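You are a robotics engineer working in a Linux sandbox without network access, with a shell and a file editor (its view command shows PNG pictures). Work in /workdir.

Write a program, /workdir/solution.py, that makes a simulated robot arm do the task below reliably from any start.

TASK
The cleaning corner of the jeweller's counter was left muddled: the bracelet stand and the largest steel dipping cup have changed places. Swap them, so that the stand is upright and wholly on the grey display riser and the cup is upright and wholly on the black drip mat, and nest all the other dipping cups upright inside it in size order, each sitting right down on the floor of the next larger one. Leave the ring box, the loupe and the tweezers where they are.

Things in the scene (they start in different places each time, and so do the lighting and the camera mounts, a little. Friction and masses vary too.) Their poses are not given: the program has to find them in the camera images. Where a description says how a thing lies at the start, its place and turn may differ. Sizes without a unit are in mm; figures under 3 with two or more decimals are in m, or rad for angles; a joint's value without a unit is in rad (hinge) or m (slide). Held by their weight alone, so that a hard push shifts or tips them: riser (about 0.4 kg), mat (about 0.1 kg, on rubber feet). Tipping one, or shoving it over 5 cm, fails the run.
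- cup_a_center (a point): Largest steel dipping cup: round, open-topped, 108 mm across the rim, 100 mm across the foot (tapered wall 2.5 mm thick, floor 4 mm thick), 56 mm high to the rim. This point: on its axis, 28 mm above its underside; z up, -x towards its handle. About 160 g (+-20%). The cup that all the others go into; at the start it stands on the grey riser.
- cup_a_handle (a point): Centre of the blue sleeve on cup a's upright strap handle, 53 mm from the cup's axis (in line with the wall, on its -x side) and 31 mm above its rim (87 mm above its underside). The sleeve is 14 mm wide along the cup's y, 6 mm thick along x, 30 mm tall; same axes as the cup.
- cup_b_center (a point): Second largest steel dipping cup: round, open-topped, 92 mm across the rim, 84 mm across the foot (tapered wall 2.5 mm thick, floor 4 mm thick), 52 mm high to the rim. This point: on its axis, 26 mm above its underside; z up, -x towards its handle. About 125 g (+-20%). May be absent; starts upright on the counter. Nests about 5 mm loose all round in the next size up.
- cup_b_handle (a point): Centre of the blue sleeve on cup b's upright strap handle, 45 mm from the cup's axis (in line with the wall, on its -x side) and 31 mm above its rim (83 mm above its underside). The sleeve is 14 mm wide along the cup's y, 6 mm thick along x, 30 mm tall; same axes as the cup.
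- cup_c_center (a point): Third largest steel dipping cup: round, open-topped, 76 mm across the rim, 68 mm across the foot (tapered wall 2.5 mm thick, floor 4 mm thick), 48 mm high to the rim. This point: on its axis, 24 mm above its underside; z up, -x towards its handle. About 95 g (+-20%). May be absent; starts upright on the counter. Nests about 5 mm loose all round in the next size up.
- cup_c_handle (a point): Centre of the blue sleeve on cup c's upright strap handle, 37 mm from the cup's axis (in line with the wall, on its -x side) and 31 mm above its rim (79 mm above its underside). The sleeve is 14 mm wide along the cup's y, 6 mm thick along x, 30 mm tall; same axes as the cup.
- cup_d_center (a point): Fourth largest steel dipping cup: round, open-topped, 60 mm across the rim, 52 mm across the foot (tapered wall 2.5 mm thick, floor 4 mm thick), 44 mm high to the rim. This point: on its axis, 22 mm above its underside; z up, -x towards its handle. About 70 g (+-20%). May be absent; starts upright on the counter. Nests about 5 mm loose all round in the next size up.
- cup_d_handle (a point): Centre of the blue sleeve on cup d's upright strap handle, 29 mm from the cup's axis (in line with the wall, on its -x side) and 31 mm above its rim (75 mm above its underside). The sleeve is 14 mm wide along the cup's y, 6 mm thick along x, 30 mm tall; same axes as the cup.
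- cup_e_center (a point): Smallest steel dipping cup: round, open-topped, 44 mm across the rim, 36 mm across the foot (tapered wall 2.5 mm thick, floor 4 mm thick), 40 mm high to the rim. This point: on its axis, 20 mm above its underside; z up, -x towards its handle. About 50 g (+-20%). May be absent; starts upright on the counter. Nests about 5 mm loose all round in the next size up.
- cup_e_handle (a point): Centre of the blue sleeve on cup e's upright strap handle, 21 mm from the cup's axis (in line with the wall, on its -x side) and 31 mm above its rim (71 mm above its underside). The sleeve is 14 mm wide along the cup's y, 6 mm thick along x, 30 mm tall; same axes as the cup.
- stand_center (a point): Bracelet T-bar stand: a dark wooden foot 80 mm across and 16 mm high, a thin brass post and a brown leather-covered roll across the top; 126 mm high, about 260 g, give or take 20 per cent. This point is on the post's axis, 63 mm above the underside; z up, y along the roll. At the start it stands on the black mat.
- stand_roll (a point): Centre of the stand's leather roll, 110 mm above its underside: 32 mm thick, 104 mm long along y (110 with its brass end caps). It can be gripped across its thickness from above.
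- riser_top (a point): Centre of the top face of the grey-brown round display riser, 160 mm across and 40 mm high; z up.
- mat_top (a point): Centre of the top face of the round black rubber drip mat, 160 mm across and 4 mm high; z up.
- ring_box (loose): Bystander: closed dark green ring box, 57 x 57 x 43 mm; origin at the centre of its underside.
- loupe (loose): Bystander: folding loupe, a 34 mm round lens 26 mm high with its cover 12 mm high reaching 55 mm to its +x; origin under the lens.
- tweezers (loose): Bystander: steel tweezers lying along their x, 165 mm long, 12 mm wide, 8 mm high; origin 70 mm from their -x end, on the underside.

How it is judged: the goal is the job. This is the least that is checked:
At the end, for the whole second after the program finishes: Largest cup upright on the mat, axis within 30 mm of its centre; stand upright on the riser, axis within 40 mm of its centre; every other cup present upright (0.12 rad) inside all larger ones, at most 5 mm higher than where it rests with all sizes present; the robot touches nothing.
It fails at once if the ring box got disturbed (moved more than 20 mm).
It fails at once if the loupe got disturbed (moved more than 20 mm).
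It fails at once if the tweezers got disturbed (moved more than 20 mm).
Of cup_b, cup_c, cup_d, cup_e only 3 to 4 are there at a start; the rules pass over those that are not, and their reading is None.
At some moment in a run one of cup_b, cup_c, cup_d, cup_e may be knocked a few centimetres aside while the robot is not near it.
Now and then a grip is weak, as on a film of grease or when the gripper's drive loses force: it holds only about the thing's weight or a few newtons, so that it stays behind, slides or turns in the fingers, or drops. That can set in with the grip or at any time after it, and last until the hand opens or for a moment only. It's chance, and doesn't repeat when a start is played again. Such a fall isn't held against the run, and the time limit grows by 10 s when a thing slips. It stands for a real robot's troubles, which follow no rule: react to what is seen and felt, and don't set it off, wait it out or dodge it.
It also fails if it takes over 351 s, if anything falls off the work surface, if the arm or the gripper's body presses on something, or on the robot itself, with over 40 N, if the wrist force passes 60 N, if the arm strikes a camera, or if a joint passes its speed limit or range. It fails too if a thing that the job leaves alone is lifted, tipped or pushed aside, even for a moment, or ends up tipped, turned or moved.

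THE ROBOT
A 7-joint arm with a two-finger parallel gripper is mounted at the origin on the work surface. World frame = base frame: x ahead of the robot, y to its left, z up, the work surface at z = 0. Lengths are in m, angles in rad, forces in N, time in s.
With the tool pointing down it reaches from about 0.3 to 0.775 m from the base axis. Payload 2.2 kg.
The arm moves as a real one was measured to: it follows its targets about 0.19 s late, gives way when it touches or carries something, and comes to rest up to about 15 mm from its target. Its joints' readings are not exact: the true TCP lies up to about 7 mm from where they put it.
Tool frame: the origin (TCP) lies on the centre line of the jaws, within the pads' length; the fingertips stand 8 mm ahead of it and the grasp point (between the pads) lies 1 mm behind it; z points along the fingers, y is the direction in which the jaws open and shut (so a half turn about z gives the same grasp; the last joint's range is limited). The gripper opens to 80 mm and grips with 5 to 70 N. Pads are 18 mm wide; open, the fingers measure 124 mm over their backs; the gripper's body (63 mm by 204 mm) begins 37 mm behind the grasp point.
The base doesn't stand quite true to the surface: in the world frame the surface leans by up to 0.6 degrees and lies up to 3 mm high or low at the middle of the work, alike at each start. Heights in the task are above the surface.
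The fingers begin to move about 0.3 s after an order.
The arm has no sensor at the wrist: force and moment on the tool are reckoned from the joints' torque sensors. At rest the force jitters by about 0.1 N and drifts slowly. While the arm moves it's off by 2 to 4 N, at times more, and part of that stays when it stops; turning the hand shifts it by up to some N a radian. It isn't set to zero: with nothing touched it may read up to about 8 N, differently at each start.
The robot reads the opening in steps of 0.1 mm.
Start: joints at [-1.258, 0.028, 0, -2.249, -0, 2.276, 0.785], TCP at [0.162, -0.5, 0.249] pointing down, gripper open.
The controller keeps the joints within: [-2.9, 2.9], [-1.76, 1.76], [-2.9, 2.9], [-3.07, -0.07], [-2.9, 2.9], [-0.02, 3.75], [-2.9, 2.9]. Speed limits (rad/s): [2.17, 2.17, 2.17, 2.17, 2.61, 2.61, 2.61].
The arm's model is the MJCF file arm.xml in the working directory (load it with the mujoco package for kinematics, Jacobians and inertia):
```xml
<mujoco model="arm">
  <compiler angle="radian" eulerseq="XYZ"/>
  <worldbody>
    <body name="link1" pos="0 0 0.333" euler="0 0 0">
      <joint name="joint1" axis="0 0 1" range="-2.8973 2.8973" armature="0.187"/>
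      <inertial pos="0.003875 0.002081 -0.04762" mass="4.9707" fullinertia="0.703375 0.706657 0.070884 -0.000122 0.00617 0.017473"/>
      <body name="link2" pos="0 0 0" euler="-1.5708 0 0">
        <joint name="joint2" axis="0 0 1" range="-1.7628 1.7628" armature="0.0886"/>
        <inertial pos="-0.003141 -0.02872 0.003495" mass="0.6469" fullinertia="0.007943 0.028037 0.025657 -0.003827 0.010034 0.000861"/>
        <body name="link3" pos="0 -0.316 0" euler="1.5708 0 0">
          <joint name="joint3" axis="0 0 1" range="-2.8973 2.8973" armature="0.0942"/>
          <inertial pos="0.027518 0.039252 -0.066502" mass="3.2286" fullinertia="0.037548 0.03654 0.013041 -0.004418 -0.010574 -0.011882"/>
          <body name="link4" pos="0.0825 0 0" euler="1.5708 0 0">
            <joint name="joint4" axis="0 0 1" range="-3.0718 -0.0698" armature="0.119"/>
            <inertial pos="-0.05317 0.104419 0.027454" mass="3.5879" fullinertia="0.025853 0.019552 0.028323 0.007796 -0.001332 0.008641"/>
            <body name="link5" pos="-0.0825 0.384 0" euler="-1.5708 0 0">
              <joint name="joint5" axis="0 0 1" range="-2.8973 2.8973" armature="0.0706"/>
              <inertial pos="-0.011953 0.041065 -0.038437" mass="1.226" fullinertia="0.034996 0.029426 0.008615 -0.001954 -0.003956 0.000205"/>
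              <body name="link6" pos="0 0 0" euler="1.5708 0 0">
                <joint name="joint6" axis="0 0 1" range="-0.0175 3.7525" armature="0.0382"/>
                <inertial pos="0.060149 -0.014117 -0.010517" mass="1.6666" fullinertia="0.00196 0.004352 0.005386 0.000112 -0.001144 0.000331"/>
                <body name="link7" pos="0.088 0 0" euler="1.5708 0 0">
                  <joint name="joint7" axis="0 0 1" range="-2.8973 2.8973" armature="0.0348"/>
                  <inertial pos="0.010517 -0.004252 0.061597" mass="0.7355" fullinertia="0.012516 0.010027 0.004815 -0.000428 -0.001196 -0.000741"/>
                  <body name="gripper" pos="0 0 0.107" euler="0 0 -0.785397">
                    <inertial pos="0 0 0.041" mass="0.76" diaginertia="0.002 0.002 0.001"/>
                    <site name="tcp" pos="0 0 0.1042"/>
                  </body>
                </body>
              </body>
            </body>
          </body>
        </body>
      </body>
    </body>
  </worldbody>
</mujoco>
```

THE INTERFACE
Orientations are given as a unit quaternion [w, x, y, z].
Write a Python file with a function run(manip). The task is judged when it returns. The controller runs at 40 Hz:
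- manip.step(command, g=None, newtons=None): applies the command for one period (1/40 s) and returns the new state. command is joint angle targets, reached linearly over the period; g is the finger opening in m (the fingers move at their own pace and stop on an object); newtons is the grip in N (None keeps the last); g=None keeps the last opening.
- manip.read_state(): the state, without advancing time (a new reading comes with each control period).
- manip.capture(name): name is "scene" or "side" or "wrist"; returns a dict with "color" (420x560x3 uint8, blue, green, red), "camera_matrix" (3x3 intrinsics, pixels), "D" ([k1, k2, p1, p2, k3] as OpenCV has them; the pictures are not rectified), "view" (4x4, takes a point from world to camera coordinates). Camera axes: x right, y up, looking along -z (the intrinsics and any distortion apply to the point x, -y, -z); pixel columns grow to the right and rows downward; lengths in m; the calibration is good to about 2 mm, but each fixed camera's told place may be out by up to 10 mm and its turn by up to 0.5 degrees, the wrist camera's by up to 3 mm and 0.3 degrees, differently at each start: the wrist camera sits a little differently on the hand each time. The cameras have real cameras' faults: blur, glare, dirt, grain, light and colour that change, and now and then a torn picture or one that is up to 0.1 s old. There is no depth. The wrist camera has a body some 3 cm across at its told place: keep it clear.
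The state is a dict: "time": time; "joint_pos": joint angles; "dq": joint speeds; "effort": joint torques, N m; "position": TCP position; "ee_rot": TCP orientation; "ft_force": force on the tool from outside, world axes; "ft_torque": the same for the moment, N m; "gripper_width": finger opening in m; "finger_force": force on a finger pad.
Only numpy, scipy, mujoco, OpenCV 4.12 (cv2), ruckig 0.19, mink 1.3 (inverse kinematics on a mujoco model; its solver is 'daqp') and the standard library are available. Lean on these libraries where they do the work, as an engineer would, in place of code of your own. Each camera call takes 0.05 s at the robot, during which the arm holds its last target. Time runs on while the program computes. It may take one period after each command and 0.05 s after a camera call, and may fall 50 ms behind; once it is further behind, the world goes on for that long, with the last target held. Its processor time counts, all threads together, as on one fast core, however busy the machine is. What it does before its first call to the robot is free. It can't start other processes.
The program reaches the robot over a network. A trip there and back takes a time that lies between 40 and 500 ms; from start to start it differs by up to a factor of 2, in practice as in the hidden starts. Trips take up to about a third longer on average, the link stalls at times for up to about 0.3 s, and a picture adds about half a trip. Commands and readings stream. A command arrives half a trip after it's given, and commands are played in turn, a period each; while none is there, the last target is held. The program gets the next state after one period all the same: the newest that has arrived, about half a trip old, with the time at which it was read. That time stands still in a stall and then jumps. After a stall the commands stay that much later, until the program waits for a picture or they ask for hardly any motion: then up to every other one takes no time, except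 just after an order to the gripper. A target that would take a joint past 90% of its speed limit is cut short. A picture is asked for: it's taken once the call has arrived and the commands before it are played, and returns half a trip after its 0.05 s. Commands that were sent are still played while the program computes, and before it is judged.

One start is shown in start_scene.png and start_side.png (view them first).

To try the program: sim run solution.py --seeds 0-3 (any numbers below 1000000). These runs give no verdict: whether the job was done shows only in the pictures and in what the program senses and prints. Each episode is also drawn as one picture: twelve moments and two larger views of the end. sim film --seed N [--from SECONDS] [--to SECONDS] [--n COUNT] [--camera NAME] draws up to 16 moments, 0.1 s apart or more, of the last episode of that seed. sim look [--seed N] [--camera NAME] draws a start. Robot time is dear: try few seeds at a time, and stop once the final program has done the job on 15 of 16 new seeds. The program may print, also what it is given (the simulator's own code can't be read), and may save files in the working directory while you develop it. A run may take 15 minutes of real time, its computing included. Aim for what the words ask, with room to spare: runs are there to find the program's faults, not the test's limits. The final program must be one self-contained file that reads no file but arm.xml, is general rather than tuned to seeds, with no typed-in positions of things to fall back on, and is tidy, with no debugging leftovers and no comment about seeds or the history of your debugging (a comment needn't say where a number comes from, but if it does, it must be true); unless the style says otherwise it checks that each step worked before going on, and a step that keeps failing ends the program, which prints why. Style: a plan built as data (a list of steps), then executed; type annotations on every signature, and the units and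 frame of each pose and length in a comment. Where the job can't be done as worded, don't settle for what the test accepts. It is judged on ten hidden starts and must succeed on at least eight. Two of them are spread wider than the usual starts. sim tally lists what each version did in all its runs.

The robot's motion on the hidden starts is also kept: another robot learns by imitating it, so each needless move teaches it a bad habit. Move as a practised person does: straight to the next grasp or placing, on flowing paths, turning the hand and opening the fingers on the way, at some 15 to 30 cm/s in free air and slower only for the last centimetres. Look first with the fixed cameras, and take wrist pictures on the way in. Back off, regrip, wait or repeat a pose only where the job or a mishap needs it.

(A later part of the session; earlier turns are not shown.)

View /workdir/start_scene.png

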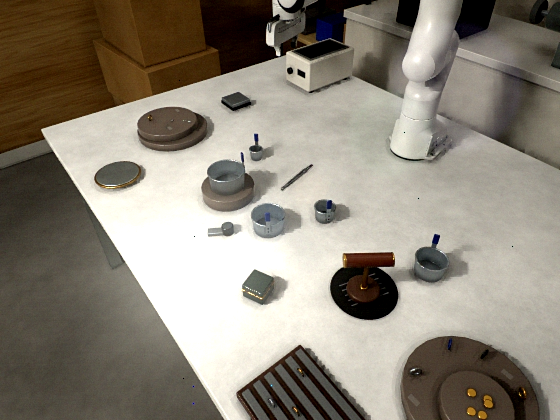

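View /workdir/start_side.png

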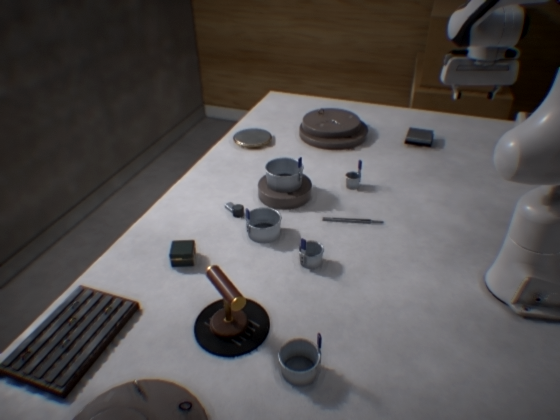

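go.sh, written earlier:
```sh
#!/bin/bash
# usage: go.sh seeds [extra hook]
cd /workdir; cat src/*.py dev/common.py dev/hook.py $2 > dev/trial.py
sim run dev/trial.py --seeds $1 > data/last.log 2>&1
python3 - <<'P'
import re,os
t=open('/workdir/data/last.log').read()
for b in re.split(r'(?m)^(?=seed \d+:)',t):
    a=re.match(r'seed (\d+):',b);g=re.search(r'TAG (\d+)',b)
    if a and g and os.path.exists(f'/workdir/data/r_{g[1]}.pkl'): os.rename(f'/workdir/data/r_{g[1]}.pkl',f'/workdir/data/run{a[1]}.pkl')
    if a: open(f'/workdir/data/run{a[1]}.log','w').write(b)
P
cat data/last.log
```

```bash
cd /workdir; wc -l src/*; cat src/a_head.py src/b_vision.py src/c_survey.py
```

```bash
cd /workdir; cat src/d_wrist.py src/e_arm.py
```

```bash
cd /workdir; head -c 29000 src/f_job.py
```

```bash
cd /workdir; tail -c +29001 src/f_job.py; cat dev/go.sh dev/hook.py dev/fault1.py dev/brief.py; sim tally
```

```text
  154 src/a_head.py
  243 src/b_vision.py
  221 src/c_survey.py
  200 src/d_wrist.py
  200 src/e_arm.py
  543 src/f_job.py
 1561 total
"""Swap the bracelet stand and the largest dipping cup, and nest the other cups in that cup.

Lengths are in m, angles in rad, forces in N and times in s. A Pose is a 4x4 matrix from a
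thing's own frame to the world (robot base) frame unless its comment names another frame.
A thing's own frame lies on its axis at its underside, z up.
"""
import itertools
from collections import deque
from collections.abc import Callable, Iterable, Sequence
from dataclasses import dataclass, field
from typing import Any

import cv2
import mink
import mujoco
import numpy as np
import ruckig
from scipy.spatial.transform import Rotation

Array = np.ndarray
Pose = np.ndarray

cv2.setNumThreads(1)


class StepFailed(Exception):
    """A step's check did not pass; the message says why."""


class WeakGrip(StepFailed):
    """The fingers still hold the load, but with too little force."""


# ---------------------------------------------------------------- things

@dataclass(frozen=True)
class Shape:
    """A thing's sizes, m, in its own frame."""
    name: str
    foot: float          # radius at the underside
    rim: float           # radius at the top of the round body
    height: float        # of the round body
    top: float           # height over all
    grip: tuple[float, float, float] = (0.0, 0.0, 0.0)   # centre of the part that is gripped
    thickness: float = 0.0                               # of that part, along x

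    @property
    def is_cup(self) -> bool:
        return self.name.startswith("cup")


def cup_shape(letter: str, rim: float, height: float) -> Shape:
    """A dipping cup from its rim's radius and height, m."""
    return Shape(f"cup {letter}", rim - 0.004, rim, height, height + 0.046,
                 (0.001 - rim, 0.0, height + 0.031), 0.006)


CUPS = tuple(cup_shape(letter, 0.054 - 0.008 * i, 0.056 - 0.004 * i) for i, letter in enumerate("abcde"))
STAND = Shape("stand", 0.040, 0.040, 0.016, 0.126, (0.0, 0.0, 0.110), 0.032)
RISER = Shape("riser", 0.080, 0.080, 0.040, 0.040)
MAT = Shape("mat", 0.080, 0.080, 0.004, 0.004)
CUP_WALL, CUP_FLOOR = 0.0025, 0.004          # thicknesses, m
BEAD = (-0.0025, 0.001)                      # a cup's rolled rim: inner and outer edge, m from its radius
SLEEVE = np.array([0.003, 0.007, 0.015])     # half sizes of a handle's sleeve, m, cup's axes
ROLL_RADIUS, CAP_RADIUS, ROLL_HALF = 0.016, 0.0172, 0.055   # the stand's roll and its end caps, m
POST_RADIUS = 0.005                          # m
REACH = (0.30, 0.775)                        # of the TCP from the base axis, tool pointing down, m


# ---------------------------------------------------------------- geometry

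CORNERS = np.array(list(itertools.product((-1, 1), repeat=3)))


def wrap(angle: Any) -> Any:
    return (angle + np.pi) % (2 * np.pi) - np.pi


def upright(position: Any, yaw: Any = 0.0) -> Pose:
    """Upright poses from positions (..., 3) and turns about z (...)."""
    position, yaw = np.asarray(position, float), np.asarray(yaw, float)
    pose = np.tile(np.eye(4), np.broadcast_shapes(position.shape[:-1], yaw.shape) + (1, 1))
    pose[..., 0, 0] = pose[..., 1, 1] = np.cos(yaw)
    pose[..., 1, 0] = np.sin(yaw)
    pose[..., 0, 1] = -np.sin(yaw)
    pose[..., :3, 3] = position
    return pose


def yaw_of(pose: Pose) -> float:
    return float(np.arctan2(pose[1, 0], pose[0, 0]))


def gap(one: Pose, other: Pose) -> float:
    """Horizontal distance between two poses, m."""
    return float(np.linalg.norm(one[:2, 3] - other[:2, 3]))


def tilt_of(pose: Pose) -> float:
    return float(np.arccos(np.clip(pose[2, 2], -1, 1)))


def apply(pose: Pose, points: Any) -> Array:
    """Points (..., 3) of the pose's own frame in its parent frame."""
    return np.asarray(points) @ pose[:3, :3].T + pose[:3, 3]


def hull_points(shape: Shape) -> list[Array]:
    """Convex parts of a thing as point sets, m, own frame."""
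    ring = np.array([(np.cos(a), np.sin(a), 0.0) for a in np.linspace(0, 2 * np.pi, 24, endpoint=False)])
    body = np.concatenate([ring * shape.foot, ring * (shape.rim + BEAD[1]) + (0, 0, shape.height)])
    if shape is STAND:
        roll = ring[:, [0, 2, 1]] * ROLL_RADIUS + STAND.grip
        return [body, np.concatenate([roll + (0, ROLL_HALF, 0), roll - (0, ROLL_HALF, 0)])]
    if shape.is_cup:
        return [body, CORNERS * (SLEEVE + (0, 0, 0.008)) + shape.grip - (0, 0, 0.008)]
    return [body]


def middle_of(shape: Shape) -> tuple[float, float, float]:
    """The middle of the stand or of a round body, m, own frame."""
    return 0.0, 0.0, (shape.top if shape is STAND else shape.height) / 2


def pitched(angle: float) -> Pose:
    """A turn about y."""
    pose = np.eye(4)
    pose[:3, :3] = Rotation.from_rotvec((0, angle, 0)).as_matrix()
    return pose


def lying(shape: Shape) -> Pose:
    """How a thing rests when it has fallen over, in a frame on the surface below its middle:
    its x is up (a cup lies on its handle), its z points along -x."""
    pose = pitched(-np.pi / 2 + (0.09 if shape.is_cup else -0.245))
    points = apply(pose, np.concatenate(hull_points(shape)))
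    pose[:3, 3] = -pose[0, 2] * middle_of(shape)[2], 0.0, -points[:, 2].min()
    return pose


def nudged(pose: Pose, twists: Array, pivot: Any = (0.0, 0.0, 0.0)) -> Pose:
    """The pose shifted and turned by each of the twists (M, 6: shift, rotation vector; parent
    axes). It turns about the pivot, a point in its own frame."""
    poses = np.tile(np.eye(4), (len(twists), 1, 1))
    poses[:, :3, :3] = Rotation.from_rotvec(twists[:, 3:]).as_matrix() @ pose[:3, :3]
    poses[:, :3, 3] = apply(pose, pivot) + twists[:, :3] - poses[:, :3, :3] @ np.asarray(pivot)
    return poses


def lattice(spans: Sequence[float], steps: Sequence[float]) -> Array:
    """Twists (M, 6) on a grid that reaches out to +-span on each axis."""
    axes = [np.arange(-round(span / step), round(span / step) + 1) * step if span else np.zeros(1)
            for span, step in zip(spans, steps)]
    return np.stack(np.meshgrid(*axes, indexing="ij"), -1).reshape(-1, len(axes))


# ---------------------------------------------------------------- outlines

@dataclass
class Stroke:
    """A line that a camera sees on a thing, for each of M viewpoints."""
    points: Array            # (M, K, 3), m, thing's frame; runs anticlockwise round the thing as seen
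    weight: Any = 1.0        # how much it counts: a number, (M, 1) or (M, K - 1)
    outer: Any = 0.0         # 1 where the lighter counter is expected beyond it; shaped like weight


Outline = Callable[[Array], list[Stroke]]   # from viewpoints (M, 3), m, thing's frame


def arc(radius: Any, z: Any, start: Array, sweep: Any, count: int) -> Array:
    angle = start[:, None] + np.reshape(sweep, (-1, 1)) * np.linspace(0, 1, count, dtype=np.float32)
    radius, z = np.reshape(radius, (-1, 1)), np.reshape(z, (-1, 1))
    return np.stack([radius * np.cos(angle), radius * np.sin(angle), z + 0 * angle], -1)


def line(start: Array, end: Array, count: int) -> Array:
    return start[:, None] + (end - start)[:, None] * np.linspace(0, 1, count, dtype=np.float32)[:, None]


def drum(eye: Array, r0: float, z0: float, r1: float, z1: float, count: int) -> list[Stroke]:
    """Outline of a tapered drum about z: the nearer end's back and front, both sides, and the
    farther end's visible arc."""
    bearing = np.arctan2(eye[:, 1], eye[:, 0])
    sight = (r0 + (r1 - r0) * (eye[:, 2] - z0) / (z1 - z0)) / (np.hypot(eye[:, 0], eye[:, 1]) + 1e-9)
    above = eye[:, 2] > (z0 + z1) / 2
    half = np.arccos(np.clip(sight, -1, 1)) * np.where(above, 1, -1)
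    turn = np.where(above, 2 * np.pi, -2 * np.pi)
    near, far = (np.where(above, r1, r0), np.where(above, z1, z0)), (np.where(above, r0, r1), np.where(above, z0, z1))
    back = arc(*near, bearing + half, turn - 2 * half, count)
    front = arc(*near, bearing - half, 2 * half, count)
    base = arc(*far, bearing - half, 2 * half, count)
    sides_seen = (np.abs(sight) < 1)[:, None]
    return [Stroke(back, 1.0, 1.0), Stroke(front), Stroke(base, 1.0, 1.0),
            Stroke(line(back[:, -1], base[:, 0], count // 3 + 1), sides_seen, 1.0),
            Stroke(line(base[:, -1], back[:, 0], count // 3 + 1), sides_seen, 1.0)]


def block(eye: Array, centre: Any, half: Array, count: int) -> list[Stroke]:
    """Silhouette of a box with the given half sizes."""
    eye = eye - centre
    strokes = []
    for along in range(3):
        i, j = (along + 1) % 3, (along + 2) % 3
        for si, sj in itertools.product((-1, 1), repeat=2):
            sees_i, sees_j = si * eye[:, i] > half[i], sj * eye[:, j] > half[j]
            if (sees_i != sees_j).any():
                middle, run = np.array(centre, np.float32), np.zeros((len(eye), 3), np.float32)
                middle[[i, j]] += si * half[i], sj * half[j]
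                run[:, along] = half[along] * si * sj * np.where(sees_i, 1, -1)
                strokes.append(Stroke(line(middle - run, middle + run, count), (sees_i != sees_j)[:, None], 1.0))
    return strokes


def body_outline(shape: Shape, count: int = 12) -> Outline:
    return lambda eye: drum(eye, shape.foot, 0.0, shape.rim, shape.height, count)


def sleeve_outline(shape: Shape, count: int = 5) -> Outline:
    return lambda eye: block(eye, shape.grip, SLEEVE, count)


def roll_outline(count: int = 12) -> Outline:
    def outline(eye: Array) -> list[Stroke]:
        axes = np.array([[0, 0, 1], [1, 0, 0], [0, 1, 0]], np.float32)   # rows: the roll's axes
        eye = (eye - STAND.grip) @ axes.T
        back, _, base, *_ = drum(eye, CAP_RADIUS, -ROLL_HALF, CAP_RADIUS, ROLL_HALF, count)
        sides = drum(eye, ROLL_RADIUS, -ROLL_HALF, ROLL_RADIUS, ROLL_HALF, count)[3:]
        return [Stroke(s.points @ axes + STAND.grip, weight) for s, weight in zip((back, base, *sides), (2, 2, 1, 1))]
    return outline


def foot_outline(count: int = 12) -> Outline:
    """The stand's foot, where the roll does not hide it."""
    def outline(eye: Array) -> list[Stroke]:
        back, _, base, *_ = drum(eye, STAND.foot, 0.0, STAND.rim, STAND.height - 0.002, count)
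        strokes = []
        for points in (back.points, base.points):
            share = (STAND.grip[2] - points[:, 1:, 2:]) / (eye[:, None, 2:] - points[:, 1:, 2:])
            at_roll = np.abs(points[:, 1:] + share * (eye[:, None] - points[:, 1:]))
            strokes.append(Stroke(points, (at_roll[..., 0] > CAP_RADIUS) | (at_roll[..., 1] > ROLL_HALF + 0.005)))
        return strokes
    return outline


def fallen_outline(shape: Shape, count: int = 12) -> Outline:
    """A cup's body or the whole stand, from any side."""
    if shape.is_cup:
        return body_outline(shape, count)
    return joined(body_outline(shape, count), roll_outline(count),
                  lambda eye: drum(eye, POST_RADIUS, 0.025, POST_RADIUS, 0.09, count)[3:])


def joined(*outlines: Outline) -> Outline:
    return lambda eye: [stroke for outline in outlines for stroke in outline(eye)]


# ---------------------------------------------------------------- pictures

BATCH = 1500   # poses matched at a time


class Picture:
    """A camera's picture, prepared for matching outlines."""

    def __init__(self, shot: dict[str, Any], blur: float) -> None:
        self.view = np.array(shot["view"], float)   # world to camera
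        self.matrix, self.distortion = np.array(shot["camera_matrix"]), np.ravel(shot["D"])
        colour = shot["color"].astype(np.float32) + 2
        white = np.percentile(colour[::6, ::6].reshape(-1, 3), 70, axis=0).astype(np.float32)
        self.colour = cv2.GaussianBlur(np.sqrt(colour / white), (0, 0), blur)
        self.grey = cv2.transform(self.colour, np.full((1, 3), 1 / 3))
        gx, gy = (cv2.Sobel(self.grey, cv2.CV_32F, *order, scale=1 / 8) for order in ((1, 0), (0, 1)))
        self.slope = cv2.magnitude(gx, gy)
        self.noise = float(np.median(self.slope[::4, ::4]))
        strongest = cv2.dilate(self.slope, np.ones((2 * round(2 * blur) + 1,) * 2, np.uint8))
        scale = strongest + 2 * self.noise + 0.005 / blur
        self.edges = cv2.merge([gx / scale, gy / scale])   # contrast-free gradient, at most 1 long
        self.open = np.ones(self.grey.shape, np.float32)   # 0 where something known is in the way

    def eye(self) -> Array:
        """The camera's place, m, world."""
        return np.linalg.inv(self.view)[:3, 3]

    def pixels(self, seen: Array) -> Array:
        """Pixels (..., 2) of points (..., 3) in the camera's frame."""
        depth = np.maximum(-seen[..., 2], 0.01)
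        x, y = seen[..., 0] / depth, -seen[..., 1] / depth
        r2 = np.minimum(x * x + y * y, 1.0)
        k1, k2, p1, p2, k3 = map(float, self.distortion)
        radial = 1 + r2 * (k1 + r2 * (k2 + r2 * k3))
        if p1 or p2:
            x, y, radial = (x * radial + 2 * p1 * x * y + p2 * (r2 + 2 * x * x),
                            y * radial + 2 * p2 * x * y + p1 * (r2 + 2 * y * y), 1.0)
        (fx, _, cx), (_, fy, cy), _ = self.matrix.tolist()
        return np.stack([fx * x * radial + cx, fy * y * radial + cy], -1).astype(np.float32)

    def project(self, points: Any) -> Array:
        """Pixels of world points."""
        return self.pixels(apply(self.view, points))

    def inside(self, pixels: Array) -> Array:
        rows, columns = self.grey.shape
        u, v = pixels[..., 0], pixels[..., 1]
        return (u > 1) & (u < columns - 2) & (v > 1) & (v < rows - 2)

    def segments(self, outline: Outline, poses: Pose) -> tuple[Array, Array, Array, Array]:
        """The outline's pieces as seen at each of M poses: middles and outward normals (M, N, 2),
        pixels; weights and 'outer' flags (M, N)."""
        to_camera = (self.view @ poses).astype(np.float32)
        turn, shift = to_camera[:, :3, :3], to_camera[:, None, :3, 3]
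        strokes = outline(-(shift @ turn)[:, 0])
        points = np.concatenate([s.points for s in strokes], 1, dtype=np.float32)
        pixels = self.pixels(points @ turn.transpose(0, 2, 1) + shift)
        weight, outer = np.zeros((2,) + pixels.shape[:2], np.float32)
        first = 0
        for stroke in strokes:
            last = first + stroke.points.shape[1] - 1
            weight[:, first:last], outer[:, first:last] = stroke.weight, stroke.outer
            first = last + 1
        run = pixels[:, 1:] - pixels[:, :-1]
        length = np.hypot(run[..., 0], run[..., 1]) + 1e-6
        normal = np.stack([-run[..., 1] / length, run[..., 0] / length], -1)
        return pixels[:, :-1] + run / 2, normal, weight[:, :-1] * length, outer[:, :-1]

    def hide(self, points: Array) -> None:
        """Leaves what lies behind the hull of these world points out of all matching."""
        hull = cv2.convexHull(np.round(self.project(points)).astype(np.int32))
        cv2.fillConvexPoly(self.open, hull, 0.0)
        cv2.polylines(self.open, [hull], True, 0.0, 9)
< truncated lines 337-348 >
...wn = weight * cv2.remap(self.open, middle, None, cv2.INTER_NEAREST)
        return (fit * shown).sum(1) / np.maximum(shown.sum(1), least * weight.sum(1) + 1e-6)

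    def clutter(self) -> Array:
        """Mask of the pixels that are not bare counter: darker than their surroundings, or on an edge."""
        small = cv2.resize(self.grey, None, fx=0.25, fy=0.25, interpolation=cv2.INTER_AREA)
        counter = cv2.morphologyEx(small, cv2.MORPH_CLOSE, np.ones((23, 23), np.uint8))
        counter = cv2.resize(cv2.blur(counter, (5, 5)), self.grey.shape[::-1])
        mask = (self.grey < 0.8 * counter) | (self.slope > 3 * self.noise + 0.012)
        mask = cv2.morphologyEx(mask.astype(np.uint8), cv2.MORPH_CLOSE, np.ones((5, 5), np.uint8))
        _, labels, stats, _ = cv2.connectedComponentsWithStats(mask)
        return mask * (stats[labels, cv2.CC_STAT_AREA] > 40)

    def blueness(self, shape: Shape, poses: Pose) -> Array:
        """For each pose of a cup, how blue the picture is where its sleeve would be, 0 to 1."""
        spots = shape.grip + lattice((0, 0.006, 0.014), (1, 0.003, 0.0035))
        pixels = self.project(spots @ poses[:, :3, :3].transpose(0, 2, 1) + poses[:, None, :3, 3])
        blue, green, red = cv2.split(cv2.remap(self.colour, pixels, None, cv2.INTER_LINEAR))
        shown = cv2.remap(self.open, pixels, None, cv2.INTER_NEAREST)
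        return (shown * np.clip((blue - 0.75 * green - 0.25 * red) / (blue + 0.15) / 0.35, 0, 1)).mean(1)


Score = Callable[[Pose], Array]   # from poses (M, 4, 4) to their merits (M,)


def merit_of(fit: tuple[Pose, float]) -> float:
    return fit[1]


def moves(**steps: float) -> Array:
    """Twists, one a row: shifts along x, y, z (m) and turns about them, rx, ry, rz (rad)."""
    return np.array([step * np.eye(6)[("x", "y", "z", "rx", "ry", "rz").index(axis)] for axis, step in steps.items()])


def variants(pose: Pose, steps: Array, counts: Sequence[int], pivot: Any = (0.0, 0.0, 0.0)) -> Pose:
    """The poses reached by up to +-count of each of the twists `steps`."""
    return nudged(pose, lattice(counts, np.ones(len(counts))) @ steps, pivot)


def climb(score: Score, pose: Pose, steps: Array, rounds: int = 3,
          pivot: Any = (0.0, 0.0, 0.0)) -> tuple[Pose, float]:
    """The best pose nearby and its score, by ever finer grids of the twists `steps`."""
    reach, shrink = (2, 0.45) if len(steps) <= 3 else (1, 0.7)
    for _ in range(rounds):
        poses = variants(pose, steps, [reach] * len(steps), pivot)
        merits = score(poses)
        pose, steps = poses[merits.argmax()], steps * shrink
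    return pose, float(merits.max())


def peaks(poses: Pose, merits: Array, apart: float, count: int) -> list[Pose]:
    """The best poses that lie at least `apart` m from one another."""
    merits, found = merits.copy(), []
    while len(found) < count and merits.max() > -1:
        found.append(poses[merits.argmax()])
        merits[np.linalg.norm(poses[:, :3, 3] - found[-1][:3, 3], axis=1) < apart] = -1
    return found


# ---------------------------------------------------------------- the fixed cameras

FIXED_CAMERAS = ("scene", "side")
CELL = 0.005   # m, of the grid that is laid over the counter
CELLS = lattice((0.85, 0.85, 0), (CELL, CELL, 1))   # its nodes, m, world
GRID = (round(len(CELLS) ** 0.5),) * 2
CELL_RADII = np.hypot(CELLS[:, 0], CELLS[:, 1])
WORK_AREA = (CELL_RADII > REACH[0] - 0.06) & (CELL_RADII < REACH[1] + 0.06) & (CELLS[:, 0] > 0.05)


@dataclass
class Sighting:
    """A thing as the fixed cameras see it."""
    shape: Shape
    views: list[Pose]      # its pose as each camera has it
    merits: list[float]    # of its body's outline in each camera
    handle: float = 0.0    # evidence for a handle

    @property
    def pose(self) -> Pose:
        return np.average(self.views, 0, np.maximum(self.merits, 0.01) ** 3)   # the views share their rotation

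    @property
    def merit(self) -> float:
        return 0.6 * max(self.merits) + 0.4 * min(self.merits) + self.handle


class Survey:
    """Finds things in the fixed cameras' pictures and corrects those cameras' told poses."""

    def __init__(self) -> None:
        self.told: list[Pose] = []        # each camera's told view
        self.errors = np.zeros((2, 6))    # twist of each camera: m and rad, world axes
        self.landmarks: dict[str, tuple[list[Array], Array, list[float]]] = {}
        self.pictures: list[Picture] = []
        self.masks: list[Array] = []

    def load(self, shots: Sequence[dict[str, Any]]) -> None:
        """Takes in a new picture from each fixed camera."""
        self.pictures = [Picture(shot, 0.8) for shot in shots]
        self.told = [picture.view for picture in self.pictures]
        self.masks = [picture.clutter() for picture in self.pictures]
        self.correct(self.errors)

    def correct(self, errors: Array) -> None:
        self.errors = errors
        for picture, told, error in zip(self.pictures, self.told, errors):
            picture.view = np.linalg.inv(nudged(np.linalg.inv(told), error[None])[0])

    def register(self, sighting: Sighting) -> None:
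        """Makes the two cameras agree on this and all earlier landmarks, by the smallest corrections."""
        middle = (0.0, 0.0, sighting.shape.height / 2)
        pixels = [picture.project(apply(view, middle)) for picture, view in zip(self.pictures, sighting.views)]
        self.landmarks[sighting.shape.name] = pixels, apply(sighting.pose, middle), sighting.merits
        marks = list(self.landmarks.values())
        seen, start = np.array([m[0] for m in marks]), np.array([m[1] for m in marks])
        trust = np.clip(np.array([m[2] for m in marks]) / 0.5, 0, 1)[..., None] ** 2
        spread = np.tile(np.repeat((0.005, 0.004), 3), 2)   # of the told poses: m, rad

        def misfit(x: Array) -> Array:
            self.correct((x[:12] * spread).reshape(2, 6))
            points = start + np.pad(x[12:].reshape(-1, 2) * 0.01, ((0, 0), (0, 1)))
            pixels = np.stack([picture.project(points) for picture in self.pictures], 1)
            return np.concatenate([x[:12], ((pixels - seen) * trust / 0.5).ravel()])

        x = np.zeros(12 + 2 * len(marks))
        for _ in range(2):
            now = misfit(x)
            slopes = np.stack([(misfit(x + 0.1 * unit) - now) / 0.1 for unit in np.eye(len(x))], 1)
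            x -= np.linalg.lstsq(slopes, now, rcond=None)[0]
        misfit(x)

    def cluttered(self, cells: Array, z: float, grow: int) -> Array:
        """For each camera, whether the cells, raised to z, lie within `grow` pixels of clutter or out of sight."""
        answers = []
        for picture, mask in zip(self.pictures, self.masks):
            pixels = picture.project(CELLS[cells] + (0, 0, z))
            shown = picture.inside(pixels)
            u, v = (np.round(pixels) * shown[:, None]).astype(int).T
            answers.append((cv2.dilate(mask, np.ones((2 * grow + 1,) * 2, np.uint8))[v, u] > 0) | ~shown)
        return np.array(answers)

    def search(self, shape: Shape, z: float, area: Array, slack: float, count: int) -> list[Sighting]:
        """The best places in the area (a mask over CELLS) for the upright body with its underside
        at z. The cameras may disagree by `slack`."""
        cells = np.flatnonzero(area)
        cells = cells[self.cluttered(cells, z + shape.height / 2, round(slack / 0.003) + 2).all(0)]
        if not len(cells):
            return []
        poses, reach = upright(CELLS[cells] + (0, 0, z)), 2 * round(slack / 2 / CELL) + 1
        maps, total = [], np.zeros(len(cells))
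        for picture in self.pictures:
            maps.append(picture.match(body_outline(shape, 8), poses))
            grid = np.zeros(len(CELLS), np.float32)
            grid[cells] = maps[-1]
            total += cv2.dilate(grid.reshape(GRID), np.ones((reach, reach), np.uint8)).ravel()[cells]
        found = []
        for peak in peaks(poses, total + 0.1 * sum(maps), 0.035, count):
            near = np.abs(poses[:, :3, 3] - peak[:3, 3]).max(1) < slack / 2 + CELL / 2
            fits = [climb(lambda p, picture=picture: picture.match(body_outline(shape), p),
                          poses[near][merits[near].argmax()], moves(x=0.0015, y=0.0015), 1)
                    for picture, merits in zip(self.pictures, maps)]
            found.append(Sighting(shape, [fit[0] for fit in fits], [fit[1] for fit in fits]))
        return found

    def find_handle(self, sighting: Sighting, turns: Array) -> Array:
        """The one of the turns about the cup's axis (rad) that puts its handle where one is seen."""
        evidence = np.zeros(len(turns))
        for picture, view in zip(self.pictures, sighting.views):
            poses = view @ upright((0, 0, 0), turns)
            blue = picture.blueness(sighting.shape, poses)
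            evidence += 0.25 * picture.match(sleeve_outline(sighting.shape), poses) + 0.22 * (blue - np.percentile(blue, 30))
        sighting.handle = evidence.max()
        return turns[evidence.argmax()]

    def search_cups(self, shape: Shape, z: float, area: Array, slack: float, count: int) -> list[Sighting]:
        """As `search`, with each cup's handle looked for as well; best first."""
        found = self.search(shape, z, area, slack, count)
        for sighting in found:
            yaw = self.find_handle(sighting, np.linspace(-np.pi, np.pi, 72, endpoint=False))
            sighting.views = [view @ upright((0, 0, 0), yaw) for view in sighting.views]
        return sorted(found, key=lambda sighting: -sighting.merit)

    def search_stand(self, z: float, area: Array) -> tuple[Pose, float]:
        """The upright stand's best pose in the area, and its merit."""
        def score(poses: Pose, count: int = 12) -> Array:
            foot = foot_outline(count)
            return sum(0.35 * picture.match(roll_outline(count), poses) + 0.15 * picture.match(foot, poses)
                       for picture in self.pictures)

        cells = np.flatnonzero(area)
        cells = cells[self.cluttered(cells, z + STAND.grip[2], 2).all(0)]
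        if not len(cells):
            return np.eye(4), 0.0
        poses = upright(CELLS[cells, None] + (0, 0, z), np.arange(0, np.pi, np.pi / 15)).reshape(-1, 4, 4)
        fits = [climb(score, pose, moves(x=0.002, y=0.002, rz=0.05), 2) for pose in peaks(poses, score(poses, 6), 0.008, 3)]
        return max(fits, key=merit_of)

    def search_fallen(self, shape: Shape, z: float, area: Array) -> list[tuple[Pose, float]]:
        """Poses and merits for a cup or the stand that lies on its side in the area, on a surface at z."""
        def score(poses: Pose, count: int = 12) -> Array:
            return sum(0.5 * picture.match(fallen_outline(shape, count), poses) for picture in self.pictures)

        cells = np.flatnonzero(area)
        cells = cells[self.cluttered(cells, z + 0.8 * shape.foot, 1).all(0)]
        if not len(cells):
            return []
        yaws = np.arange(0, 2 * np.pi, np.pi / 10)
        poses = upright(CELLS[cells, None] + (0, 0, z), yaws).reshape(-1, 4, 4) @ lying(shape)
        found = []
        for pose in peaks(poses, score(poses, 6), 0.012, 12):
            pose, merit = climb(score, pose, moves(x=0.002, y=0.002, rz=0.07), 2, middle_of(shape))
            if shape is STAND:
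                found.append((pose, 2 * merit))
                continue
            fits = [climb(lambda p: picture.match(body_outline(shape), p), pose, moves(x=0.002, y=0.002), 2)
                    for picture in self.pictures]
            sighting = Sighting(shape, [fit[0] for fit in fits], [fit[1] for fit in fits])
            self.find_handle(sighting, np.linspace(-1.2, 1.2, 25))
            found.append((sighting.pose, sighting.merit))
        return found

    def search_dropped(self, shape: Shape, z: float, area: Array) -> list[tuple[Pose, float]]:
        """Poses and merits for a cup or the stand in the area, upright or not."""
        if shape is STAND:
            pose, merit = self.search_stand(z, area)
            standing = [(pose, 2 * merit)]
        else:
            standing = [(cup.pose, cup.merit) for cup in self.search_cups(shape, z, area, 0.02, 4)]
        return standing + self.search_fallen(shape, z, area)

    def clutter_on_counter(self) -> Array:
        """For each camera and each of CELLS, whether the counter is not seen to be bare there."""
        cluttered = np.ones((len(self.pictures), len(CELLS)), bool)
        cells = np.flatnonzero(CELLS[:, 0] > 0)
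        cluttered[:, cells] = self.cluttered(cells, 0.0, 0)
        return cluttered


def distances(mask: Array) -> Array:
    """For each of CELLS, how far it is from the nearest one in the mask, m."""
    return cv2.distanceTransform((~mask).astype(np.uint8).reshape(GRID), cv2.DIST_L2, 5).ravel() * CELL


def around(pose: Pose, radius: float) -> Array:
    """Mask of the CELLS within the radius of the pose."""
    return np.hypot(CELLS[:, 0] - pose[0, 3], CELLS[:, 1] - pose[1, 3]) < radius


def find_things(survey: Survey) -> tuple[dict[Shape, Pose], set[Shape]]:
    """Poses of the mat, the riser, the stand and the cups at the start; and a fourth small cup, if it is in doubt."""
    mats = survey.search(MAT, 0.0, WORK_AREA, 0.04, 2)
    mat = max(mats, key=lambda sighting: sighting.merit, default=None)
    if mat is None or mat.merit < 0.45:
        raise StepFailed("the mat is not to be seen")
    survey.register(mat)
    pairs = [(riser, cup) for riser in survey.search(RISER, 0.0, WORK_AREA & ~around(mat.pose, 0.15), 0.03, 3)
             for cup in survey.search_cups(CUPS[0], RISER.height, around(riser.pose, 0.05), 0.03, 1)]
    riser, largest = max(pairs, key=lambda pair: pair[0].merit + pair[1].merit, default=(None, None))
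    if riser is None or riser.merit + largest.merit < 0.65:
        raise StepFailed("the riser with the largest cup is not to be seen")
    survey.register(riser)
    stand, merit = survey.search_stand(MAT.height, around(mat.pose, 0.05))
    if merit < 0.2:
        raise StepFailed("the stand is not to be seen on the mat")
    things = {MAT: mat.pose, RISER: riser.pose, STAND: stand, CUPS[0]: largest.pose}

    area = WORK_AREA & ~around(mat.pose, 0.09) & ~around(riser.pose, 0.09)
    sightings = [sighting for shape in CUPS[1:] for sighting in survey.search_cups(shape, 0.0, area, 0.02, 5)]
    cups: list[Sighting] = []
    for sighting in sorted(sightings, key=lambda sighting: -sighting.merit):
        if all(sighting.shape is not cup.shape and gap(sighting.pose, cup.pose) > sighting.shape.foot + cup.shape.foot
               for cup in cups):
            cups.append(sighting)
    DBG('survey',[(c.shape.name,round(float(c.merit),2)) for c in cups])
    cups = [cup for cup in cups if cup.merit > 0.42]
    if len(cups) < 3:
        raise StepFailed("fewer than three of the smaller cups are to be seen")
    return things | {cup.shape: cup.pose for cup in cups}, {cup.shape for cup in cups[3:] if cup.merit < 0.6}
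```

```text


# ---------------------------------------------------------------- the wrist camera

# The open fingers' pads as the wrist camera sees them, traced on the tool's plane z = 0:
# mm along the tool's x, and mm outwards from the jaw's face. Keyed by the sign of the finger's y.
PAD_TRACES = {-1: ((-7, 0), (-1, -3.2), (4, -4.2), (8, -3.6), (12.2, -3.9), (12.4, 6), (2, 16)),
              1: ((0, 10), (12.4, 6.4), (12.4, -2.3), (6, -1.7), (1, -2.5), (-6, -1.9), (-12, -0.3))}
SEEN = 0.25   # the least merit of a fit that is believed


def pads_outline(opening: float) -> Outline:
    def outline(eye: Array) -> list[Stroke]:
        strokes = []
        for side, trace in PAD_TRACES.items():
            points = np.array([(x / 1000, side * (opening / 2 + y / 1000), 0.0) for x, y in trace])
            points = np.concatenate([np.linspace(a, b, 3, endpoint=False) for a, b in itertools.pairwise(points)])
            strokes.append(Stroke(np.tile(points, (len(eye), 1, 1)), 1.0, 1.0))
        return strokes
    return outline


def rim_outline(shape: Shape, count: int = 48) -> Outline:
    def outline(eye: Array) -> list[Stroke]:
        inner, outer = (arc(shape.rim + edge, shape.height, 0 * eye[:, 0], 2 * np.pi, count) for edge in BEAD)
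        return [Stroke(inner, 1.0, 1.0), Stroke(outer)]
    return outline


def depth_outline(shape: Shape, count: int = 32) -> Outline:
    """What shows how far down a cup goes: its foot, and the edge of its floor seen through the mouth."""
    def outline(eye: Array) -> list[Stroke]:
        floor = arc(shape.foot - CUP_WALL, CUP_FLOOR, 0 * eye[:, 0], 2 * np.pi, count)
        share = (shape.height - CUP_FLOOR) / np.maximum(eye[:, None, 2:] - CUP_FLOOR, 1e-3)
        at_mouth = np.linalg.norm((floor + share * (eye[:, None] - floor))[:, 1:, :2], axis=-1)
        wall = drum(eye, shape.foot, 0.0, shape.rim, shape.height, count // 3)[2:]
        return [Stroke(floor, 0.6 * (at_mouth < shape.rim - 0.004))] + [Stroke(s.points, 0.6 * s.weight) for s in wall]
    return outline


def calibrate_wrist(shot: dict[str, Any], hand: Pose, opening: float) -> tuple[Pose, Pose]:
    """The wrist camera's told and true poses in the tool frame, from a picture of the open fingers at rest."""
    told = np.linalg.inv(shot["view"] @ hand)
    coarse, fine = (Picture(shot | {"view": np.linalg.inv(told)}, blur) for blur in (3.0, 1.5))
    outline = pads_outline(opening)
    shifts = variants(np.eye(4), moves(x=0.001, y=0.001, z=0.001), (4, 4, 4))
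    shift, merit = climb(lambda poses: fine.match(outline, poses), shifts[coarse.match(outline, shifts).argmax()],
                         moves(x=0.0005, y=0.0005, z=0.0005))
    return told, np.linalg.inv(shift) @ told if merit > 0.45 else told


class WristView:
    """A wrist picture; it measures poses of things whose poses are roughly known."""

    def __init__(self, shot: dict[str, Any], mounts: tuple[Pose, Pose], opening: float) -> None:
        told, true = mounts
        self.hand = np.linalg.inv(told @ shot["view"])   # tool pose when the picture was taken
        self.coarse, self.fine = (Picture(shot | {"view": np.linalg.inv(self.hand @ true)}, blur) for blur in (2.8, 1.1))
        for side in (-1, 1):
            tip = CORNERS * (0.009, 0.007, 0.009) + (0, side * (opening / 2 + 0.006), -0.003)
            shank = CORNERS * (0.011, 0.012, 0.012) + (0, side * (opening / 2 + 0.016), -0.03)
            self.hide(apply(self.hand, tip))
            self.hide(apply(self.hand, np.concatenate([tip[tip[:, 2] < 0], shank])))

    def hide(self, points: Array) -> None:
        self.coarse.hide(points)
        self.fine.hide(points)

    def hide_thing(self, shape: Shape, pose: Pose) -> None:
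        for part in hull_points(shape):
            self.hide(apply(pose, part))

    def sight_line(self, pose: Pose, point: Any, rise: float) -> Array:
        """The twist (1, 6) that moves a point of the thing along its line of sight, up by `rise`."""
        ray = apply(pose, point) - self.fine.eye()
        return np.concatenate([ray * rise / ray[2], np.zeros(3)])[None]

    def score(self, shape: Shape, fine: bool) -> Score:
        """How well a cup or the stand fits the picture."""
        picture = self.fine if fine else self.coarse
        if shape is STAND:
            roll, foot = roll_outline(24 if fine else 12), foot_outline(24 if fine else 12)
            return lambda poses: 0.75 * picture.match(roll, poses, 0.5) + 0.25 * picture.match(foot, poses)
        if fine:
            outline = joined(rim_outline(shape), depth_outline(shape))
            return lambda poses: picture.match(outline, poses)
        outline = joined(lambda eye: [Stroke(arc(shape.rim - 0.002, shape.height, 0 * eye[:, 0], 2 * np.pi, 24))],
                         depth_outline(shape, 16))
        return lambda poses: picture.match(outline, poses)

    def with_handle(self, shape: Shape, pose: Pose, merit: float) -> tuple[Pose, float]:
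        """The cup's pose turned about its axis to where its handle is seen; its merit falls if none is."""
        turns, outline = np.arange(-np.pi, np.pi, 0.015), sleeve_outline(shape, 8)
        poses = pose @ upright((0, 0, 0), turns)
        blue = self.fine.blueness(shape, poses)
        blue -= np.median(blue)
        edges = (self.coarse.match(outline, poses) + self.fine.match(outline, poses)) / 2
        best = (edges + blue / max(blue.max(), 0.35) - 0.15 * (np.abs(turns) > 0.7)).argmax()
        return poses[best], merit * min(1.0, 0.3 + float(edges[best] + blue[best]))

    def standing(self, shape: Shape, guess: Pose, radius: float, handle: bool = True) -> tuple[Pose, float]:
        """Pose and merit of an upright cup or stand within the radius (m) of the guess."""
        rough, exact = self.score(shape, False), self.score(shape, True)
        seen = shape.grip if shape is STAND else (0.0, 0.0, shape.height)

        def score(poses: Pose) -> Array:
            return exact(poses) - 0.02 * ((poses[:, 2, 3] - guess[2, 3]) / (0.003 if shape is STAND else 0.006)) ** 2

        turns = 0 if shape.is_cup else 3 if radius < 0.03 else 19
        poses = variants(guess, moves(x=0.0025, y=0.0025, rz=0.08), (radius / 0.0025, radius / 0.0025, turns))
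        fits = []
        for pose in peaks(poses, rough(poses), 0.006, 3):
            steps = np.concatenate([moves(x=0.0008, y=0.0008), self.sight_line(pose, seen, 0.002), moves(rz=0.02)])
            pose, _ = climb(rough, pose, 2 * steps[:3 + bool(turns)], 3)
            poses = variants(pose, steps, (3, 3, 4, min(turns, 1)))
            pose, merit = climb(score, poses[score(poses).argmax()], steps[:3 + bool(turns)] / 2)
            fits.append(self.with_handle(shape, pose, merit) if shape.is_cup and handle else (pose, merit))
        return max(fits, key=merit_of)

    def leaning(self, shape: Shape, guess: Pose) -> tuple[Pose, float]:
        """Pose and merit of a cup near the guess that may lean on something."""
        rough, exact, mouth = self.score(shape, False), self.score(shape, True), (0.0, 0.0, shape.height)
        steps = np.concatenate([moves(x=0.003, y=0.003), self.sight_line(guess, mouth, 0.008), moves(rx=0.2, ry=0.2)])
        poses = variants(nudged(guess, steps[2:3] / 2)[0], steps, (9, 9, 1, 4, 4), mouth)
        fits = []
        for pose in peaks(poses, rough(poses), 0.008, 10):
            pose, _ = climb(rough, pose, steps / 2, 3, mouth)
            fits.append(self.with_handle(shape, *climb(exact, pose, steps / 3, 6, mouth)))
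        return max(fits, key=merit_of)

    def fallen(self, shape: Shape, guess: Pose) -> tuple[Pose, float]:
        """Pose (x up) and merit of a cup or the stand that lies on its side near the guess."""
        middle, outline = middle_of(shape), fallen_outline(shape, 20)

        def score(poses: Pose, picture: Picture = self.fine) -> Array:
            return picture.match(outline, poses) - 0.02 * ((poses[:, 2, 3] - guess[2, 3]) / 0.004) ** 2

        poses = variants(guess, moves(x=0.003, y=0.003, rz=0.1), (13, 13, 5), middle)
        steps = np.concatenate([moves(x=0.001, y=0.001, rz=0.03), self.sight_line(guess, middle, 0.002)])
        fits = []
        for pose in peaks(poses, self.coarse.match(fallen_outline(shape), poses), 0.006, 5):
            pose, _ = climb(lambda p: score(p, self.coarse), pose, 1.5 * steps, 3, middle)
            pose, merit = climb(score, pose, steps, 4, middle)
            fits.append((pose, self.with_handle(shape, pose, merit)[1] if shape.is_cup else merit))
        return max(fits, key=merit_of)

    def held(self, shape: Shape, guess: Pose) -> tuple[Pose, float]:
        """Pose and merit of a thing in the fingers, which may have slid and swung there."""
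        to_tool = np.kron(np.eye(2), self.hand[:3, :3].T)   # twists along the tool's axes
        pivot = apply(np.linalg.inv(guess), self.hand[:3, 3])
        rough, exact = self.score(shape, False), self.score(shape, True)

        def strain(poses: Pose) -> Array:
            shift = poses[:, :3, :3] @ pivot + poses[:, :3, 3] - self.hand[:3, 3]
            turn = Rotation.from_matrix(poses[:, :3, :3] @ guess[:3, :3].T).as_rotvec()
            twists = np.concatenate([shift, turn], 1) @ to_tool.T
            return 0.02 * np.log1p((twists / (0.002, 0.001, 0.003, 0.03, 0.03, 0.03)) ** 2).sum(1)

        def score(poses: Pose) -> Array:
            return exact(poses) - strain(poses)

        steps = moves(x=0.001, y=0.0005, z=0.001, rx=0.01, ry=0.01) @ to_tool
        poses = variants(guess, steps[[0, 2]], (8, 7))
        fits = [climb(score, poses[score(poses).argmax()], steps, 6, pivot)]
        if fits[0][1] < 0.3:
            slid = nudged(guess, moves(z=0.009) @ to_tool)[0]
            poses = variants(slid, moves(x=0.003, z=0.003, rx=0.05, ry=0.04) @ to_tool, (2, 4, 6, 10), pivot)
            starts = peaks(poses, rough(poses) - strain(poses), 0.005, 4)
            fits += [climb(score, pose, 1.5 * steps, 6, pivot) for pose in starts]
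        pose = max(fits, key=lambda fit: fit[1] + 0.04 * (fit is fits[0]))[0]
        return pose, float(exact(pose[None])[0])

    def support(self, shape: Shape, guess: Pose) -> tuple[Pose, float]:
        """Pose and merit of the mat or the riser."""
        outline = body_outline(shape, 36)
        steps = np.concatenate([moves(x=0.002, y=0.002), self.sight_line(guess, (0, 0, shape.height), 0.003)])
        poses = variants(guess, steps, (14, 14, 4))
        return climb(lambda poses: self.fine.match(outline, poses, 0.5),
                     poses[self.coarse.match(outline, poses, 0.5).argmax()], steps / 2)

    def nest(self, cups: dict[Shape, Pose]) -> dict[Shape, tuple[Pose, float]]:
        """Poses and merits of nested cups (largest first): the chain of shifts that fits all their
        rims best while each cup stays inside the one before."""
        shifts = lattice((0.009, 0.009, 0, 0, 0, 0), [0.00075] * 6)
        apart = shifts[:, None, :2] - shifts[None, :, :2]
        total, fits, links, outer = np.zeros(len(shifts)), [], [], None
        for shape, guess in cups.items():
            poses = nudged(guess, shifts)
            fits.append((shape, poses, self.fine.match(rim_outline(shape, 64), poses, 0.3)))
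            if outer is not None:
                off_centre = np.linalg.norm(apart + guess[:2, 3] - cups[outer][:2, 3], axis=-1)
                options = (total - 0.02 * (apart ** 2).sum(-1) / 0.004 ** 2
                           - 150 * np.maximum(0, off_centre - (outer.rim - shape.rim - 0.0035)))
                links.append(options.argmax(1))
                total = options.max(1)
            total, outer = total + fits[-1][2] - 0.03 * (shifts ** 2).sum(1) / 0.005 ** 2, shape
        choices = [total.argmax()]
        for link in reversed(links):
            choices.insert(0, link[choices[0]])
        return {shape: (poses[choice], merits[choice]) for (shape, poses, merits), choice in zip(fits, choices)}


# ---------------------------------------------------------------- the arm

# A "hand" is a tool pose as six numbers: the TCP's x, y, z (m, world), then yaw, pitch and roll
# (rad, about the world's z and the turned y and x). Zero pitch and roll point the fingers down.
PERIOD = 1 / 40
FLIP = np.diag([1.0, -1.0, -1.0, 1.0])
TURN_SCALE = np.array([1, 1, 1, 0.1, 0.1, 0.1])   # weighs a hand's turns against its shifts, m/rad
ROUNDING = 0.015    # m, by which a path runs above its floor, to round its corners
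WRIST_RANGE = 2.8   # rad, of the last joint, less a margin
# The arm's drive as fitted to its recorded motion: springs (N m/rad at the joints; N/m and N m/rad
# at the flange), dry friction (N m, and its share of the load), uncompensated weight (N) and bias (N m).
JOINT_SPRINGS = np.diag([60.0, 45.0, 97.0, 45.0, 82.0, 50.0, 33.0])
FLANGE_SPRINGS = np.diag([750.0] * 3 + [35.0] * 3)
FRICTION, LOAD_FRICTION, SAG = 0.9 * np.array([1.42, 1.75, 1.64, 1.21, 2.09, 1.41, 0.95]), 0.012, 4.5
BIAS = np.array([-0.45, 0.0, -0.35, 0.0, 0.0, 0.0, -0.15])
TRIM_LIMIT = np.repeat((0.008, 0.03), 3)   # m, rad

Guard = Callable[[], None]   # raises StepFailed to break off a motion


def hand_pose(hand: Array) -> Pose:
    """The tool's pose for a hand (6,), or poses for hands (N, 6)."""
    pose = upright(hand[..., :3])
    pose[..., :3, :3] = Rotation.from_euler("ZYX", hand[..., 3:]).as_matrix()
    return pose @ FLIP


def wrist_angle(hand: Array) -> Array:
    """The last joint's angle for downward hands (..., 6)."""
    return np.arctan2(hand[..., 1], hand[..., 0]) + np.pi / 4 - hand[..., 3]


def hand_of(pose: Pose) -> Array:
    """The hand for a tool pose, or hands for N poses, with the yaw in the last joint's range."""
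    hand = np.concatenate([pose[..., :3, 3], Rotation.from_matrix((pose @ FLIP)[..., :3, :3]).as_euler("ZYX")], -1)
    hand[..., 3] += wrist_angle(hand) - wrap(wrist_angle(hand))
    return hand


def ramp(length: float, speed: float, speed_up: float = 0.8, slow_down: float = 0.5) -> Array:
    """Progress, 0 to 1, at each period of a jerk-limited motion from rest to rest."""
    if length < 1e-5:
        return np.ones(1)
    task, trajectory = ruckig.InputParameter(1), ruckig.Trajectory(1)
    task.current_position, task.target_position = [0.0], [length]
    task.max_velocity, task.max_jerk = [speed], [3.0]
    task.max_acceleration, task.min_acceleration = [speed_up], [-slow_down]
    ruckig.Ruckig(1).calculate(task, trajectory)
    times = np.arange(PERIOD, trajectory.duration + PERIOD, PERIOD)
    return np.array([trajectory.at_time(min(t, trajectory.duration))[0][0] for t in times]) / length


def plan_path(start: Array, goal: Array, floor: Callable[[Array], Array], landing: float | None = None) -> Array:
    """Hands, one a period, of a flowing path: a rise, a traverse and a descent that overlap as far as
    `floor` (the lowest safe TCP height for hands) allows. `landing` is the speed of a careful descent, m/s."""
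    across = (goal - start) * (1, 1, 0, 1, 1, 1)
    distance = np.linalg.norm(across[:2])
    turn = max(abs(across[3]), abs(wrist_angle(goal) - wrist_angle(start))) + 2 * np.linalg.norm(across[4:])
    length = max(distance, 0.18 * turn)
    progress = np.concatenate([[0.0], ramp(length, 0.27)])
    track = start + progress[:, None] * across
    radii = np.linalg.norm(track[:, :2], axis=1)
    if radii.min() < min(REACH[0], radii[0], radii[-1]):   # bow out round the base
        track[:, :2] *= (1 + (REACH[0] - radii.min()) * np.sin(np.pi * progress) / radii)[:, None]
    lowest = floor(track)
    leaving, arriving = progress * length < 0.001, (1 - progress) * length < 0.001
    top = max(start[2], goal[2], lowest[~leaving & ~arriving].max(initial=0.0) + ROUNDING)
    rise = start[2] + (top - start[2]) * ramp(top - start[2], 0.25)
    profile = ramp(top - goal[2], 0.25) if landing is None else ramp(top - goal[2], landing, 0.7, 0.11)
    fall = (top - goal[2]) * profile
    lowest = np.where(leaving | arriving, -np.inf, lowest - 1e-6)

    def blend(traverse_at: int, descend_at: int) -> tuple[Array, bool]:
        ticks = np.arange(max(len(rise), traverse_at + len(track), descend_at + len(fall)))
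        index = np.clip(ticks - traverse_at, 0, len(track) - 1)
        path = track[index]
        path[:, 2] = rise[np.minimum(ticks, len(rise) - 1)]
        path[descend_at:, 2] -= fall[np.minimum(ticks[descend_at:] - descend_at, len(fall) - 1)]
        return path, bool((path[:, 2] >= lowest[index]).all())

    late = len(rise) + len(track)
    traverse_at = next((n for n in range(len(rise)) if blend(n, late)[1]), len(rise))
    earliest = max(0, traverse_at + len(track) - len(fall))
    return blend(traverse_at, next((n for n in range(earliest, late) if blend(traverse_at, n)[1]), late))[0]


class Arm:
    """Streams hands to the robot, making up for its friction and sag."""

    def __init__(self, manip: Any) -> None:
        self.manip = manip
        self.model = mujoco.MjModel.from_xml_path("arm.xml")
        self.solver = mink.Configuration(self.model)
        self.reach_task = mink.FrameTask("tcp", "site", position_cost=1.0, orientation_cost=1.0)
        self.posture_task = mink.PostureTask(self.model, cost=[0, 0, 0.05, 0, 0, 0, 0])
        self.posture_task.set_target(np.zeros(7))
        self.limits = [mink.ConfigurationLimit(self.model)]
        self.state = manip.read_state()
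        self.solver.update(self.state["joint_pos"])
        self.hand = hand_of(self.measured())   # where the tool is meant to be now
        self.opening, self.grip, self.payload = 0.08, 40.0, 0.0   # m, N, N
        self.sliding = np.zeros(7)   # the way each joint last moved, -1 to 1
        self.lead = np.zeros(7)      # of the joints' targets over their wanted angles, rad
        self.trim = np.zeros(6)      # learnt twist, world axes, that takes out the remaining error
        self.sent: deque[Array] = deque([np.concatenate([self.hand, self.trim])] * 32, maxlen=32)

    def measured(self) -> Pose:
        """The tool's pose by the newest joint readings."""
        pose = np.eye(4)
        pose[:3, :3] = Rotation.from_quat(self.state["ee_rot"], scalar_first=True).as_matrix()
        pose[:3, 3] = self.state["position"]
        return pose

    def solve(self, solver: mink.Configuration, hand: Array) -> Array:
        """Moves the solver's joints to a hand close by, and returns their angles."""
        self.reach_task.set_target(mink.SE3.from_matrix(hand_pose(hand)))
        for _ in range(2):
            step = mink.solve_ik(solver, [self.reach_task, self.posture_task], 1.0, "daqp", 1e-5, limits=self.limits)
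            solver.integrate_inplace(step, 1.0)
        return solver.q

    def can_reach(self, *hands: Array) -> bool:
        """Whether the joints can take the tool smoothly through the hands in turn."""
        solver = mink.Configuration(self.model, self.solver.q)
        low, high = self.model.jnt_range.T
        for start, goal in itertools.pairwise((self.hand, *hands)):
            count = 2 + int(np.abs((goal - start) / np.repeat((0.02, 0.08), 3)).max())
            for hand in np.linspace(start, goal, count + 1)[1:]:
                before, joints = solver.q, self.solve(solver, hand)
                if np.abs(joints - before).max() > 0.25 or abs(joints[4]) > 1.8:
                    return False
            missed = np.linalg.norm(self.reach_task.compute_error(solver))
            if missed > 0.003 or np.minimum(solver.q - low, high - solver.q).min() < 0.05:
                return False
        return True

    def send(self, hand: Array) -> None:
        """Commands one period."""
        before = self.solver.q
        joints, data = self.solve(self.solver, hand), self.solver.data
        tcp, flange, load = np.zeros((6, 7)), np.zeros((6, 7)), np.zeros(7)
        mujoco.mj_jacSite(self.model, data, tcp[:3], tcp[3:], self.model.site("tcp").id)
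        mujoco.mj_jacBody(self.model, data, flange[:3], flange[3:], self.model.body("gripper").id)
        mujoco.mj_rne(self.model, data, 0, load)
        self.sliding = np.clip(self.sliding + (joints - before) / 0.0007, -1, 1)
        torque = self.sliding * (FRICTION + LOAD_FRICTION * np.abs(load)) + BIAS + tcp[2] * (SAG + self.payload)
        lead = np.linalg.solve(JOINT_SPRINGS + flange.T @ FLANGE_SPRINGS @ flange, torque)
        self.lead += 0.35 * (lead + np.linalg.lstsq(tcp, self.trim, rcond=0.02)[0] - self.lead)
        self.state = self.manip.step(joints + self.lead, self.opening, self.grip)
        self.hand = hand
        self.sent.append(np.concatenate([hand, self.trim]))

    def learn_trim(self) -> None:
        """Compares the tool with the nearest of the hands that were sent a link's delay ago."""
        past, now = np.array(self.sent)[:-9], self.measured()
        nearest = len(past) - 1 - np.linalg.norm((past[::-1, :6] - hand_of(now)) * TURN_SCALE, axis=1).argmin()
        wanted = hand_pose(past[nearest, :6])
        error = np.concatenate([wanted[:3, 3] - now[:3, 3], Rotation.from_matrix(wanted[:3, :3] @ now[:3, :3].T).as_rotvec()])
        self.trim = np.clip(self.trim + 0.09 * (past[nearest, 6:] + error - self.trim), -TRIM_LIMIT, TRIM_LIMIT)

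    def follow(self, path: Array, guard: Guard | None = None, fingers: tuple[int, float] | None = None,
               trimming: bool = False) -> None:
        """Plays a path. `fingers` is an index into it and the opening (m) to order there. If the guard
        objects, brakes and passes that on."""
        for index, hand in enumerate(path):
            if fingers and index == fingers[0]:
                self.opening = fingers[1]
            last_time = self.state["time"]
            self.send(hand)
            if trimming and index >= 12 and self.state["time"] > last_time:
                self.learn_trim()
            try:
                if guard:
                    guard()
            except StepFailed:
                for place in index + np.cumsum(np.linspace(0.8, 0.1, 6)):
                    self.send(np.array([np.interp(place, np.arange(len(path)), column) for column in path.T]))
                raise

    def hold(self, seconds: float, until: Callable[[], bool] = lambda: False) -> bool:
        """Stays put for so long, or until the condition holds; says whether it came to hold."""
        for _ in range(round(seconds / PERIOD)):
            self.send(self.hand)
            if until():
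                return True
        return False

    def rebase(self) -> None:
        """Takes the pose in which the arm has come to rest as the start of the next path."""
        self.solver.update(self.state["joint_pos"])
        self.posture_task.set_target(self.state["joint_pos"])
        self.hand, self.trim = hand_of(self.measured()), np.zeros(6)
        self.sent.extend([np.concatenate([self.hand, self.trim])] * self.sent.maxlen)

    def capture(self, camera: str) -> dict[str, Any]:
        shot = self.manip.capture(camera)
        self.state = self.manip.read_state()
        return shot
```

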